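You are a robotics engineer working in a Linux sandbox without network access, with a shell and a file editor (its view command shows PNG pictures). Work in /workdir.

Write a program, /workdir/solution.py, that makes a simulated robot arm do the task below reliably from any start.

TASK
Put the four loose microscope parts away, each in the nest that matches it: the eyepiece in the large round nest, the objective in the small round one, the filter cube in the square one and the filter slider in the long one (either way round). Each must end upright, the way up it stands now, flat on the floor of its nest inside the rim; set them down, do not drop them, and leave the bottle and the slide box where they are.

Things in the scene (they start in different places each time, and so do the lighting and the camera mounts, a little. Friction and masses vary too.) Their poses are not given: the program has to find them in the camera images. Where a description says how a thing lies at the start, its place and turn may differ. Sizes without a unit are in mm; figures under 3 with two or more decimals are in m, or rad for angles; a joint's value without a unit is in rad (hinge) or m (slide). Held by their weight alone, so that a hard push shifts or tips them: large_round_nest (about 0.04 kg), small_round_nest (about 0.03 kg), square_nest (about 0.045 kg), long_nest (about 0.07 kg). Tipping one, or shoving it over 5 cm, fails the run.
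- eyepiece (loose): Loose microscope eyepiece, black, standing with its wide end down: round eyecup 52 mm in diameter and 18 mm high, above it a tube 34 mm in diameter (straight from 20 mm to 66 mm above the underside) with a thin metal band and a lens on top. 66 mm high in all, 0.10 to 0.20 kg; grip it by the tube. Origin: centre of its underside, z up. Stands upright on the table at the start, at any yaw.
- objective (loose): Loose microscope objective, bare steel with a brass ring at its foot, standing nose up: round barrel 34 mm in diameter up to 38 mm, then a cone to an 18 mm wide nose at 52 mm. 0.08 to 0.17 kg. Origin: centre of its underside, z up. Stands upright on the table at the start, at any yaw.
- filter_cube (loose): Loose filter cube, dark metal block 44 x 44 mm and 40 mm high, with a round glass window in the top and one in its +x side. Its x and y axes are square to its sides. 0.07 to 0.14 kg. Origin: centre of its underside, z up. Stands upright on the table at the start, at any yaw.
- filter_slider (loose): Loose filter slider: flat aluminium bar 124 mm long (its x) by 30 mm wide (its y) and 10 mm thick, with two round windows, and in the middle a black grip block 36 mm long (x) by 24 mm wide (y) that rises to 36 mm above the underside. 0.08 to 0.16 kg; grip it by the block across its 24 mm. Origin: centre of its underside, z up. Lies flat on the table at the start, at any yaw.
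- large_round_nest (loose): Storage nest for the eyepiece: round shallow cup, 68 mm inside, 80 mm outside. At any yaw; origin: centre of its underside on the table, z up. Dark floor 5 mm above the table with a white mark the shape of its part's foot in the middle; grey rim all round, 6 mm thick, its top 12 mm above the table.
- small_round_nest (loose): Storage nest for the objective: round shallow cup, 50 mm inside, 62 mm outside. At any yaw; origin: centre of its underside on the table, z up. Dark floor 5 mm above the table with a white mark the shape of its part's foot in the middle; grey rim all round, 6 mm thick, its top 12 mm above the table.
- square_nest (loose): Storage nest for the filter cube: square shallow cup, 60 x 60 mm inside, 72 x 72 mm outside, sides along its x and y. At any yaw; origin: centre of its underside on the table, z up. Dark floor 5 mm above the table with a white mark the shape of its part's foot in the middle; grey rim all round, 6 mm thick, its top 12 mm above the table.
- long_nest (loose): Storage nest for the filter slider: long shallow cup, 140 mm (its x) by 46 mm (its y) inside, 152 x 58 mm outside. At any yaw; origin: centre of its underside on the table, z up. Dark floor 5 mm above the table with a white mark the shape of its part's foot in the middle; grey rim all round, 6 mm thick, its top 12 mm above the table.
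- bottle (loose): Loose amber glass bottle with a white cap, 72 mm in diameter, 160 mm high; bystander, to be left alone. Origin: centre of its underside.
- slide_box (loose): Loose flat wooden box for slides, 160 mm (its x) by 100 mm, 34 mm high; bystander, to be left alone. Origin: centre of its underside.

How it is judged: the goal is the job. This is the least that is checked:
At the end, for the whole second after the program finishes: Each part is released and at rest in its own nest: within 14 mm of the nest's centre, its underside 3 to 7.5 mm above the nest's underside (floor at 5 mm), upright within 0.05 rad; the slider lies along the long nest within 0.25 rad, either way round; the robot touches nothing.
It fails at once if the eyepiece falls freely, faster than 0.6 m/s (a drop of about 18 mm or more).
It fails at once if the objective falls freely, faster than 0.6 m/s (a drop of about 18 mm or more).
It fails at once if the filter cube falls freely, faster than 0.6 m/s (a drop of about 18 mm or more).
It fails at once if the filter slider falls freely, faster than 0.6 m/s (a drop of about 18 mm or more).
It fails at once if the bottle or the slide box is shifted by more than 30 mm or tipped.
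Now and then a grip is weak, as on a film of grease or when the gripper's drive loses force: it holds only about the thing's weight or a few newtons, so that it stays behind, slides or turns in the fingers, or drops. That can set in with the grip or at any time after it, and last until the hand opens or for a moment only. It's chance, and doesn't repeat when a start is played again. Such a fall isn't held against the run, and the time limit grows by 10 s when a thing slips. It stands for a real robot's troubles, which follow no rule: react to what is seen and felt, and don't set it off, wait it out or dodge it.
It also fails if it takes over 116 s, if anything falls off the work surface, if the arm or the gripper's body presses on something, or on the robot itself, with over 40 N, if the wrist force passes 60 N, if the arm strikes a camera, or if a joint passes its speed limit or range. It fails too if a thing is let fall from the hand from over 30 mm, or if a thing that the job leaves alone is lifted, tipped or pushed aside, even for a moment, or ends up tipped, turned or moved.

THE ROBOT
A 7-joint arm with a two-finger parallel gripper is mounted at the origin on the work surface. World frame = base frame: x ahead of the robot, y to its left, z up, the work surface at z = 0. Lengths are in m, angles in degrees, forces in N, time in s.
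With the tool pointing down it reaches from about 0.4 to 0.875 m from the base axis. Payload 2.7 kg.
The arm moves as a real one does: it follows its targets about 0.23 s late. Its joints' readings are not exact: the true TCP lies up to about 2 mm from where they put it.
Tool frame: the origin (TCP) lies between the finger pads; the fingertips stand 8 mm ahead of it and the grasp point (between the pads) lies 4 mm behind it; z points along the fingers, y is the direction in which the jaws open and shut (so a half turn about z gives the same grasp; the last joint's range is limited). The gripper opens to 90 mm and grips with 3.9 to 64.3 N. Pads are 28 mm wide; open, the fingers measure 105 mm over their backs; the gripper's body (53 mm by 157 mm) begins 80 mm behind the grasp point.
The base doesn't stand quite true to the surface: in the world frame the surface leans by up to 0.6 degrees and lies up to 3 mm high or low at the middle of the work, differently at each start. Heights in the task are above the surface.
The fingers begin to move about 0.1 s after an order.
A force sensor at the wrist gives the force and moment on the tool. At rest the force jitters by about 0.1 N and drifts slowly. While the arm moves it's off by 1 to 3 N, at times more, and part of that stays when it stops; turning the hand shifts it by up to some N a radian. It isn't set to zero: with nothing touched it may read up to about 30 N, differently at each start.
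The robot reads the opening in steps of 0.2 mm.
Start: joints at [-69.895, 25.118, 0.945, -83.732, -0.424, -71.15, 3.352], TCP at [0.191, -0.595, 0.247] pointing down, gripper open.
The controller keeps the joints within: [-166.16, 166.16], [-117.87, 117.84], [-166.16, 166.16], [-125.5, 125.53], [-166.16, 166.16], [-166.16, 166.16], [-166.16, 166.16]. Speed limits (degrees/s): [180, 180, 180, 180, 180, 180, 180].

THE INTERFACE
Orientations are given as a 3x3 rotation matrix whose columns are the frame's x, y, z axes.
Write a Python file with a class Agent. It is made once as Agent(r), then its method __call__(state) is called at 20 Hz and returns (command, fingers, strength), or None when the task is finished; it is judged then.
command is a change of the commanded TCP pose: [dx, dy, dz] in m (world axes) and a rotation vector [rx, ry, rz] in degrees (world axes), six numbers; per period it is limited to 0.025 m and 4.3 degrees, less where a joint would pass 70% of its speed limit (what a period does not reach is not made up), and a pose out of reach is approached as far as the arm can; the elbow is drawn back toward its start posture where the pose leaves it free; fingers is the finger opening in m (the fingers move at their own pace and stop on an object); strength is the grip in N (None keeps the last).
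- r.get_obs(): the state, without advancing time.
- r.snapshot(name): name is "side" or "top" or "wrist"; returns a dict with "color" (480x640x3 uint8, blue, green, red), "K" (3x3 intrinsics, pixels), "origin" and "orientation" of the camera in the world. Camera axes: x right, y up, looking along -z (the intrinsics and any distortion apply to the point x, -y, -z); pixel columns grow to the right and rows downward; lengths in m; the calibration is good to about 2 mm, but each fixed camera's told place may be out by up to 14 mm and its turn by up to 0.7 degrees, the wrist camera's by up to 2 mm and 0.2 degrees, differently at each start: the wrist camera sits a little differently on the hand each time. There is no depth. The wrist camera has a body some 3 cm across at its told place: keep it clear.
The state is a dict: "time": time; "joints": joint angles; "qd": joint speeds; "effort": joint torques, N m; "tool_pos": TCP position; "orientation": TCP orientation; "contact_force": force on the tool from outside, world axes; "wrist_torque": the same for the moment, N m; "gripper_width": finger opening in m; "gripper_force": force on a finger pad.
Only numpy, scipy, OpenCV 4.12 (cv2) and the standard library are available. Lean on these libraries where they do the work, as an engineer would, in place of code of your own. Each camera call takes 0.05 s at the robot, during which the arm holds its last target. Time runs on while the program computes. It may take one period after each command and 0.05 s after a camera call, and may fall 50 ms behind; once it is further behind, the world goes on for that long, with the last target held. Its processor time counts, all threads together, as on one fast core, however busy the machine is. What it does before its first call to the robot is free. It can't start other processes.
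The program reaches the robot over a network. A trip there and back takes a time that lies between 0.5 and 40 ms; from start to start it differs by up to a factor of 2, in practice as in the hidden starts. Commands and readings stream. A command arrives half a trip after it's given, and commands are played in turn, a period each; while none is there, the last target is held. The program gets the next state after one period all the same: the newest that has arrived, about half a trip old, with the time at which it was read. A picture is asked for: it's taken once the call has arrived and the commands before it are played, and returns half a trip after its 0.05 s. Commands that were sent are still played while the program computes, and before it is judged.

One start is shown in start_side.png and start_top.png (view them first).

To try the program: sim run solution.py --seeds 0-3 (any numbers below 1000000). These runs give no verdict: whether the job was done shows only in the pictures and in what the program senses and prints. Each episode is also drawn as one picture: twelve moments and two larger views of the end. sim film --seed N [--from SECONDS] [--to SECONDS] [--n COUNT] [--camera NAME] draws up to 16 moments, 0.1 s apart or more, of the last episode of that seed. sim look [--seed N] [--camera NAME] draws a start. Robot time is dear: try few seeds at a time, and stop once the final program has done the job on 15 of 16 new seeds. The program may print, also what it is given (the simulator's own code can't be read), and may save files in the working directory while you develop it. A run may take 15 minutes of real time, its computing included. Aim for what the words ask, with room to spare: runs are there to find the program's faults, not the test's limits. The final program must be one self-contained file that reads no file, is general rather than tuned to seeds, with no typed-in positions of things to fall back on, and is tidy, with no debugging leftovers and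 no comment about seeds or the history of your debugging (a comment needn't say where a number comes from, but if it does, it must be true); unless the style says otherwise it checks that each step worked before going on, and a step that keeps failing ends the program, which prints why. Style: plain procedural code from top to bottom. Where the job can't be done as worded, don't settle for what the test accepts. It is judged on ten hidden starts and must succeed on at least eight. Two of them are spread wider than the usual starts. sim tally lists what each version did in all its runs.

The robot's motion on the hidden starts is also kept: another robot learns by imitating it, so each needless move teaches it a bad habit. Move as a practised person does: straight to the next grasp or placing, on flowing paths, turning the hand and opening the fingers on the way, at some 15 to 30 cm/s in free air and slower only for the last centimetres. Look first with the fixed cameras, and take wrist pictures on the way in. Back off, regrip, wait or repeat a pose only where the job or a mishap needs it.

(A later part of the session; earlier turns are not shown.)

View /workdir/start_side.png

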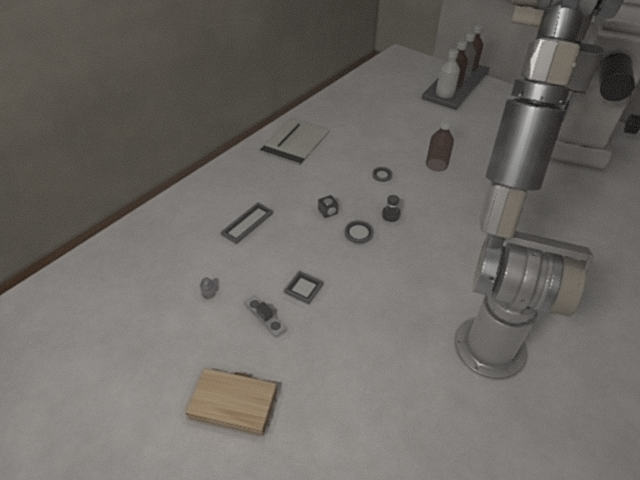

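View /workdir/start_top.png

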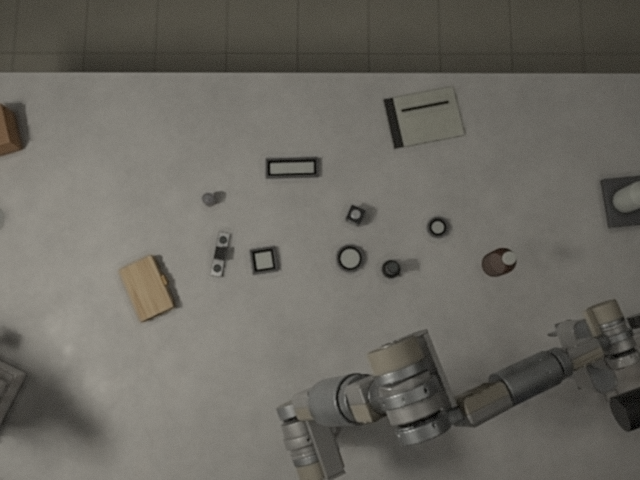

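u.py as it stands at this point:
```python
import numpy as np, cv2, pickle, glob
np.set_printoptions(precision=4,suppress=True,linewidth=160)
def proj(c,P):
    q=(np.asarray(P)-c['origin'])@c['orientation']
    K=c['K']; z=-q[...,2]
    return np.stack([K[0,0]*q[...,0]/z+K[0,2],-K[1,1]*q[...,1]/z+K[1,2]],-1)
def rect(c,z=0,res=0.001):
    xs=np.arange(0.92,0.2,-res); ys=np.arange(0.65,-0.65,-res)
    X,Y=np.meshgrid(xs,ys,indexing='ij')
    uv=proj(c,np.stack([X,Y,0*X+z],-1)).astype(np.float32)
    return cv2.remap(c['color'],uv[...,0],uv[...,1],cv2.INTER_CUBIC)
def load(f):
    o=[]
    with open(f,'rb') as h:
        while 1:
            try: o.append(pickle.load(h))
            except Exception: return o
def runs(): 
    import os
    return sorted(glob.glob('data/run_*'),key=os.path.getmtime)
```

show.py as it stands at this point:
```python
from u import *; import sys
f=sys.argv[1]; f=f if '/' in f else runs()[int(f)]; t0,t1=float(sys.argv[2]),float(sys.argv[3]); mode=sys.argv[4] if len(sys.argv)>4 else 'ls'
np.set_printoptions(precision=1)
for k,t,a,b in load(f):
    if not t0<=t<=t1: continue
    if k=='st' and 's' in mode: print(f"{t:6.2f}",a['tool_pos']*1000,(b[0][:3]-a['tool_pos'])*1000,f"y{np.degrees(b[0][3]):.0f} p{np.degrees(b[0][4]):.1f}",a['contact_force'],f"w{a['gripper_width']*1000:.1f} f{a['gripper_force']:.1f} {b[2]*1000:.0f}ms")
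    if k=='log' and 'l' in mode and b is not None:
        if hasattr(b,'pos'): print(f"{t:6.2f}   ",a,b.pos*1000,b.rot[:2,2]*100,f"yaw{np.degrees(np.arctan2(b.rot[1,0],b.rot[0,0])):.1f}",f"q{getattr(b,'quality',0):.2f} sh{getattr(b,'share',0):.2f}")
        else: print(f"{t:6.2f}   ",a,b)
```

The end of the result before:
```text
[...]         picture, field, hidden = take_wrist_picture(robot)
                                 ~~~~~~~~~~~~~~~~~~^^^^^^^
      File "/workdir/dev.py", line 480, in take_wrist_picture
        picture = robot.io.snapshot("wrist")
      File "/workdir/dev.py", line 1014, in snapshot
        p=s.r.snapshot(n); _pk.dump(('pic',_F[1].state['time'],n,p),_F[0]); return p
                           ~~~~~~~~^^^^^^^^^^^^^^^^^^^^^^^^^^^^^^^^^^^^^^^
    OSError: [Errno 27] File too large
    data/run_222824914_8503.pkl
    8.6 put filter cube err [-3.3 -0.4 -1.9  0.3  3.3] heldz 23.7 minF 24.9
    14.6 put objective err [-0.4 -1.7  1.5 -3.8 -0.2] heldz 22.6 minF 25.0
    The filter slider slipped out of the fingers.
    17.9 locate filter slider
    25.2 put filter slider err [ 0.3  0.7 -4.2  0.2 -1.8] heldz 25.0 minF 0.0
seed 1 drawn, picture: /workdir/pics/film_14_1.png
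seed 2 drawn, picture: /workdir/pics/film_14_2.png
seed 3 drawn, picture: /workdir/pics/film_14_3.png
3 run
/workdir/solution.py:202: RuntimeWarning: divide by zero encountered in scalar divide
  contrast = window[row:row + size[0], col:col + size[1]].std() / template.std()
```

```bash
cd /workdir; cat > peaks.py <<'E'
from u import *; import sys
for f in sys.argv[1:]:
    L=[(t,a) for k,t,a,b in load(f) if k=='st']; F=np.array([a['contact_force'] for t,a in L]); d=np.linalg.norm(F-np.median(F,0),axis=1)
    print(f,[(round(L[i][0],2),round(d[i])) for i in range(1,len(d)-1) if d[i]>9 and d[i]>=d[max(i-8,0):i+8].max()])
E
python3 peaks.py data/run_2228*; python3 show.py data/run_222824898_8506.pkl 4.8 6.8; python3 show.py data/run_222824914_8503.pkl 16.3 25.6 l;  python3 show.py data/run_222824914_8503.pkl 16.6 18.2 s
```

View /workdir/pics/film_14_3.png

```text
data/run_222824898_8506.pkl [(13.85, 17), (19.86, 32), (22.94, 13), (26.52, 23)]
data/run_222824914_8503.pkl [(8.53, 14), (14.63, 28), (25.23, 21), (28.1, 11)]
data/run_222824929_8504.pkl [(8.49, 12), (15.88, 21), (24.75, 18), (28.91, 30)]
  4.83    held [-0.3  0.4 38.9] [0.3 0.5] yaw-51.5 q0.94 sh0.66
  4.83    large round nest [ 567.2 -340.7   -5.4] [0.  0.1] yaw0.2 q0.94 sh0.96
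  4.83 [ 475.8 -266.5   78. ] [ 40.9 -33.8   6.4] y-52 p0.0 [ -0.2  -1.4 -13.7] w32.9 f25.0 20ms
  4.92 [ 487.5 -273.4   86.2] [ 37.6 -33.6  -2.1] y-52 p0.0 [ -1.3  -2.9 -12.7] w32.9 f25.0 0ms
  4.97 [ 494.2 -278.2   88.6] [ 38.9 -35.1  -4.5] y-52 p0.0 [ -1.2  -2.7 -13.9] w32.9 f25.0 0ms
  5.03 [ 500.6 -283.7   89.8] [ 39.8 -35.5  -5.8] y-52 p0.0 [ -1.2  -2.4 -13.3] w32.9 f25.0 0ms
  5.08 [ 507.8 -290.    90.4] [ 39.6 -34.7  -6.7] y-52 p0.0 [  0.   -2.4 -14. ] w32.9 f25.0 1ms
  5.12 [ 515.3 -296.8   90.7] [ 41.3 -35.2  -8.1] y-52 p0.0 [ -0.2  -4.1 -13.2] w32.9 f25.0 0ms
  5.17    held [-0.3  0.4 38.8] [0.4 0.5] yaw-51.5 q0.92 sh0.66
  5.17    large round nest [ 567.  -340.8   -5.4] [0.  0.2] yaw0.1 q0.92 sh1.00
  5.17 [ 522.7 -303.7   90.8] [ 39.9 -33.1 -11.4] y-52 p0.0 [ -0.3  -3.3 -13.8] w32.9 f25.0 14ms
  5.28 [ 538.5 -318.1   90.7] [ 26.4 -20.6 -14.7] y-52 p0.0 [  0.6  -3.  -12.7] w32.9 f25.0 0ms
  5.33 [ 545.1 -323.2   90.2] [ 21.4 -16.7 -19.5] y-52 p0.0 [  0.3  -2.5 -13.3] w32.9 f25.0 1ms
  5.38 [ 550.6 -327.5   89.4] [ 16.5 -12.9 -24.2] y-52 p0.0 [ -0.2  -1.7 -13.1] w32.9 f25.0 0ms
  5.43 [ 555.4 -331.3   87.8] [ 12.   -9.4 -29.7] y-52 p0.0 [ -0.3  -2.1 -11.8] w32.9 f25.0 0ms
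  5.48    held [-0.3  0.4 38.8] [0.4 0.5] yaw-51.5 q0.82 sh0.66
  5.48    large round nest [ 566.7 -340.7   -5.3] [0.  0.2] yaw0.1 q0.87 sh0.69
  5.48 [ 559.4 -334.5   85.2] [  8.   -6.2 -32.9] y-52 p0.0 [ -0.5  -2.3 -12.2] w32.9 f25.0 14ms
  5.58 [ 563.  -337.5   75.9] [  4.4  -3.2 -25.4] y-52 p0.0 [ -1.2  -1.4 -11.8] w32.9 f25.0 0ms
  5.63 [ 563.6 -338.    70.4] [  4.2  -3.1 -21.2] y-52 p0.0 [ -0.6  -2.1 -12.5] w32.9 f25.0 0ms
  5.68 [ 564.5 -338.7   65.3] [  3.6  -2.6 -19.1] y-52 p0.0 [  1.   -2.8 -13.3] w32.9 f25.0 0ms
  5.73 [ 565.2 -339.2   60.9] [  3.2  -2.2 -17. ] y-52 p0.0 [  0.5  -3.4 -12.7] w32.9 f25.0 0ms
  5.78 [ 565.7 -339.6   57.3] [  2.9  -1.9 -14.7] y-52 p0.0 [ -0.3  -2.7 -12.3] w32.9 f25.0 0ms
  5.83 [ 566.4 -340.    54.1] [  2.2  -1.7 -12.4] y-52 p0.0 [  0.1  -2.1 -12.5] w32.9 f25.0 0ms
  5.88 [ 567.1 -340.2   51.4] [  1.5  -1.5 -10.4] y-52 p0.0 [  0.3  -3.9 -12.5] w32.9 f25.0 0ms
  5.93 [ 567.8 -340.5   48.9] [ 0.8 -1.3 -8.7] y-52 p0.0 [ -0.7  -3.7 -13.3] w32.9 f25.0 0ms
  5.98 [ 568.2 -340.6   46.9] [ 0.2 -1.1 -7.4] y-52 p0.0 [ -0.   -2.4 -12.7] w32.9 f25.0 0ms
  6.03 [ 568.6 -340.7   45.2] [-0.3 -1.  -6.4] y-52 p0.0 [ -0.8  -2.1 -11.9] w32.9 f25.0 0ms
  6.08 [ 569.  -340.9   43.8] [-0.8 -0.9 -5.9] y-52 p0.0 [ -0.8  -2.8 -12.4] w32.9 f25.0 0ms
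  6.13 [ 569.2 -340.9   42.7] [-1.3 -0.8 -5.5] y-52 p0.0 [ -0.3  -2.6 -12.6] w32.9 f25.0 0ms
  6.18 [ 569.5 -341.1   41.8] [-1.9 -0.6 -5.4] y-52 p0.0 [ -0.3  -2.2 -12.5] w32.9 f25.0 0ms
  6.23 [ 569.6 -341.6   41. ] [-2.3 -0.  -5.3] y-52 p0.0 [ -0.   -2.4 -12.5] w32.9 f25.0 0ms
  6.28 [ 569.1 -342.7   40.5] [-2.   1.4 -5.5] y-52 p0.0 [ -0.1  -2.7 -12.6] w32.9 f25.0 0ms
  6.33 [ 568.7 -343.9   39.9] [-1.7  3.  -5.7] y-52 p0.0 [ -0.2  -2.4 -12.7] w32.9 f25.0 0ms
  6.38 [ 568.5 -344.7   39.6] [-1.6  3.8 -1. ] y-52 p0.0 [-0.6 -2.  -8.2] w32.9 f25.0 0ms
  6.43    touch [ 1.3 -4.1  1.1  0.9 -3.8]
  6.43 [ 568.5 -344.8   39.5] [-1.6  3.8 -1. ] y-52 p0.0 [-1.6 -1.8 -4.9] w32.9 f25.0 1ms
  6.48 [ 568.7 -344.8   39.5] [-1.8  3.8 -1. ] y-52 p0.0 [-1.5 -2.2 -6.4] w32.9 f25.0 0ms
  6.53 [ 568.8 -344.8   39.6] [-1.9  3.9 -1. ] y-52 p0.0 [-0.6 -3.4 -8.3] w32.9 f25.0 0ms
  6.58 [ 569.  -344.2   39.5] [-2.1  3.3 -0.9] y-52 p0.0 [ -0.1  -2.8 -11.5] w35.5 f0.0 0ms
  6.63 [ 569.3 -343.6   39.5] [-2.4  2.7  0.5] y-52 p0.0 [ -0.7  -2.8 -11.1] w40.3 f0.0 8ms
  6.68 [ 569.5 -343.1   39.5] [-2.6  2.2  3.6] y-52 p0.0 [ -0.2  -2.4 -11.2] w45.8 f0.0 0ms
  6.73 [ 569.4 -342.7   39.4] [-2.5  1.8  8.6] y-52 p0.0 [  0.3  -2.4 -11. ] w51.8 f0.0 0ms
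  6.78 [ 569.  -342.4   39.1] [-2.1  1.5 15.4] y-52 p0.0 [  0.1  -2.5 -11.2] w55.8 f0.0 0ms
 16.50    filter slider [407.9 282.1  -4.1] [-0.5 -0.7] yaw1.8 q0.89 sh1.00
 16.50    objective [401.6 112.7   3.9] [1.  0.2] yaw-35.0 q0.85 sh1.00
 16.50    small round nest [402.1 114.   -4.2] [ 0.2 -0. ] yaw0.2 q0.89 sh0.75
 16.80    filter slider [407.6 281.9  -4.5] [-0.6 -0.8] yaw1.7 q0.92 sh1.00
 16.80    objective [401.9 112.8   3.9] [1.  0.3] yaw-34.9 q0.80 sh0.46
 16.80    small round nest [402.1 113.8  -4.2] [0.2 0. ] yaw0.3 q0.84 sh0.72
 17.31    held [ 0.6  0.  25.8] [-0.8  0.6] yaw0.0 q0.92 sh0.64
 17.66    held [ 0.7  0.1 25.8] [-0.7  0.7] yaw-0.0 q0.75 sh0.64
 19.02    filter slider [404.9 277.9  -4.8] [-0.6 -0.5] yaw1.2 q0.91 sh1.00
 19.37    filter slider [404.9 278.1  -5.7] [-1.  -0.6] yaw1.3 q0.92 sh1.00
 19.68    filter slider [404.6 278.3  -6.1] [-0.9 -0.5] yaw1.3 q0.91 sh1.00
 19.98    filter slider [404.1 278.5  -6. ] [-0.8 -1. ] yaw1.3 q0.94 sh1.00
 20.28    filter slider [403.9 278.4  -5.7] [-0.7 -1. ] yaw1.4 q0.86 sh1.00
 20.78    held [-0.5 -0.2 25.1] [-0.8  1. ] yaw0.1 q0.91 sh0.63
 21.14    held [-0.5 -0.2 25.1] [-0.9  1. ] yaw0.1 q0.91 sh0.64
 21.44    held [-0.4 -0.2 25.1] [-0.9  1.1] yaw0.1 q0.87 sh0.64
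 21.74    held [-0.4 -0.2 25.1] [-1.   1.1] yaw0.1 q0.87 sh0.63
 22.05    held [-0.4 -0.2 25.1] [-1.   1.2] yaw0.1 q0.87 sh0.63
 22.35    held [-0.4 -0.2 25.1] [-1.   1.2] yaw0.1 q0.85 sh0.63
 22.66    held [-0.4 -0.2 25. ] [-1.1  1.2] yaw0.1 q0.89 sh0.63
 22.96    held [-0.4 -0.2 25. ] [-1.1  1.3] yaw0.1 q0.88 sh0.63
 23.27    held [-0.4 -0.2 25. ] [-1.1  1.3] yaw0.1 q0.93 sh0.63
 23.27    long nest [ 467.7 -235.6   -2. ] [-0.6 -0.3] yaw32.7 q0.92 sh0.35
 23.57    held [-0.4 -0.2 25. ] [-1.2  1.3] yaw0.1 q0.91 sh0.63
 23.57    long nest [ 467.4 -235.6   -2.2] [-0.6 -0.2] yaw32.7 q0.94 sh0.37
 23.88    held [-0.4 -0.2 25. ] [-1.2  1.4] yaw0.1 q0.88 sh0.63
 23.88    long nest [ 467.4 -235.9   -2.4] [-0.5 -0.2] yaw32.8 q0.96 sh0.41
 25.18    touch [ 0.3  0.7 -4.2  0.2 -1.8]
 16.60 [411.5 282.1  46.6] [ -3.7  -0.2 -23.5] y2 p0.0 [2.7 0.9 0.3] w48.0 f0.0 0ms
 16.65 [410.8 282.1  41.6] [ -3.   -0.1 -20.2] y2 p0.0 [ 2.3 -0.3  0.7] w48.0 f0.0 0ms
 16.70 [410.2 281.8  37. ] [ -2.4   0.2 -16.7] y2 p0.0 [ 2.4 -1.1  1. ] w48.0 f0.0 1ms
 16.75 [409.7 281.4  33.1] [ -2.    0.5 -13.1] y2 p0.0 [ 3.5 -0.6 -0.4] w48.0 f0.0 0ms
 16.80 [409.4 281.2  29.7] [-1.9  0.8 -9.8] y2 p0.0 [ 3.3  0.4 -0.8] w48.0 f0.0 17ms
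 16.91 [408.7 281.3  24.7] [-1.3  0.7 -4.8] y2 p0.0 [ 2.5  0.9 -0.1] w48.0 f0.0 0ms
 16.96 [408.4 281.6  23.4] [-1.1  0.5 -3.4] y2 p0.0 [3.  0.3 0.4] w48.0 f0.0 0ms
 17.01 [408.1 281.9  22.6] [-0.9  0.2 -2.6] y2 p0.0 [3.  0.1 0.3] w48.0 f0.0 0ms
 17.06 [407.8 282.2  22. ] [-0.6 -0.2 -2.1] y2 p0.0 [2.9 0.3 0.5] w45.3 f0.0 0ms
 17.11 [407.5 282.6  21.7] [-0.3 -0.7 -1.7] y2 p0.0 [3.2 0.1 0.5] w40.5 f0.0 0ms
 17.16 [407.2 282.9  21.5] [ 0.  -1.2 -1.5] y2 p0.0 [ 3.1  0.3 -0.3] w35.0 f0.0 0ms
 17.21 [406.8 283.2  21.3] [ 0.4 -1.7 -1.3] y1 p0.0 [ 3.2 -0.1  0.3] w29.2 f0.0 0ms
 17.26 [406.5 283.5  21.1] [ 0.7 -1.9 -1.2] y1 p0.0 [ 3.3 -0.6  1.6] w23.9 f25.1 0ms
 17.31 [406.4 283.7  21.1] [ 0.9 -2.1  0.3] y1 p0.0 [ 3.6 -0.6  2.6] w23.9 f25.0 25ms
 17.41 [406.2 283.9  21.1] [ 1.  -2.4  3.4] y1 p0.0 [ 2.3 -0.1  4. ] w23.9 f25.0 0ms
 17.46 [406.3 283.8  21.1] [ 0.9 -2.2  8.2] y1 p0.0 [2.6 0.5 1.7] w23.9 f25.0 0ms
 17.51 [406.4 283.4  21.1] [ 0.8 -1.8 14.8] y1 p0.0 [ 2.8  0.  -1. ] w23.9 f6.5 0ms
 17.56 [406.7 282.9  21.3] [ 0.6 -1.4 23.1] y1 p0.0 [ 2.5  0.1 -0.2] w23.9 f5.2 0ms
 17.61 [406.5 282.   21.5] [ 1.4 -1.1 35.2] y2 p0.0 [ 3.   1.1 -0.7] w23.9 f5.1 0ms
 17.66 [404.9 280.3  23. ] [ 5.1 -1.5 41.5] y2 p0.0 [ 3.4 -0.8 -1.3] w23.9 f5.1 14ms
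 17.77 [402.6 277.9  34. ] [ 9.6 -1.4 33.6] y2 p0.0 [ 3.6 -0.4 -0.2] w23.9 f5.1 0ms
 17.82 [403.8 278.4  41. ] [11.9 -5.6 28.7] y2 p0.0 [2.5 0.9 0.2] w21.1 f0.0 1ms
 17.87 [405.3 279.2  48. ] [10.1 -6.3 23.1] y2 p0.0 [1.4 1.9 0.1] w9.3 f0.0 6ms
 17.92 [406.7 279.9  54.4] [ 8.2 -6.9 19.7] y2 p0.0 [ 2.3  0.8 -0. ] w3.3 f0.0 1ms
 17.97 [408.3 279.8  59.7] [ 5.7 -6.7 19.2] y2 p0.0 [ 3.  -0.1  0.7] w1.2 f0.0 0ms
 18.02 [409.9 278.9  63.9] [ 2.5 -5.6 21.4] y2 p0.0 [ 3.  -0.9  0.8] w0.5 f0.0 0ms
 18.07 [411.1 277.5  67.4] [-1.1 -3.8 25.2] y2 p0.0 [ 2.5 -0.2  0.3] w0.5 f0.0 0ms
 18.12 [411.8 276.1  70.9] [-4.7 -2.  28.3] y2 p0.0 [ 2.7 -0.4 -0.3] w0.5 f0.0 0ms
 18.17 [411.7 275.1  75. ] [-7.8 -0.5 30. ] y2 p0.0 [ 3.7 -2.  -0.3] w0.5 f0.0 0ms
```

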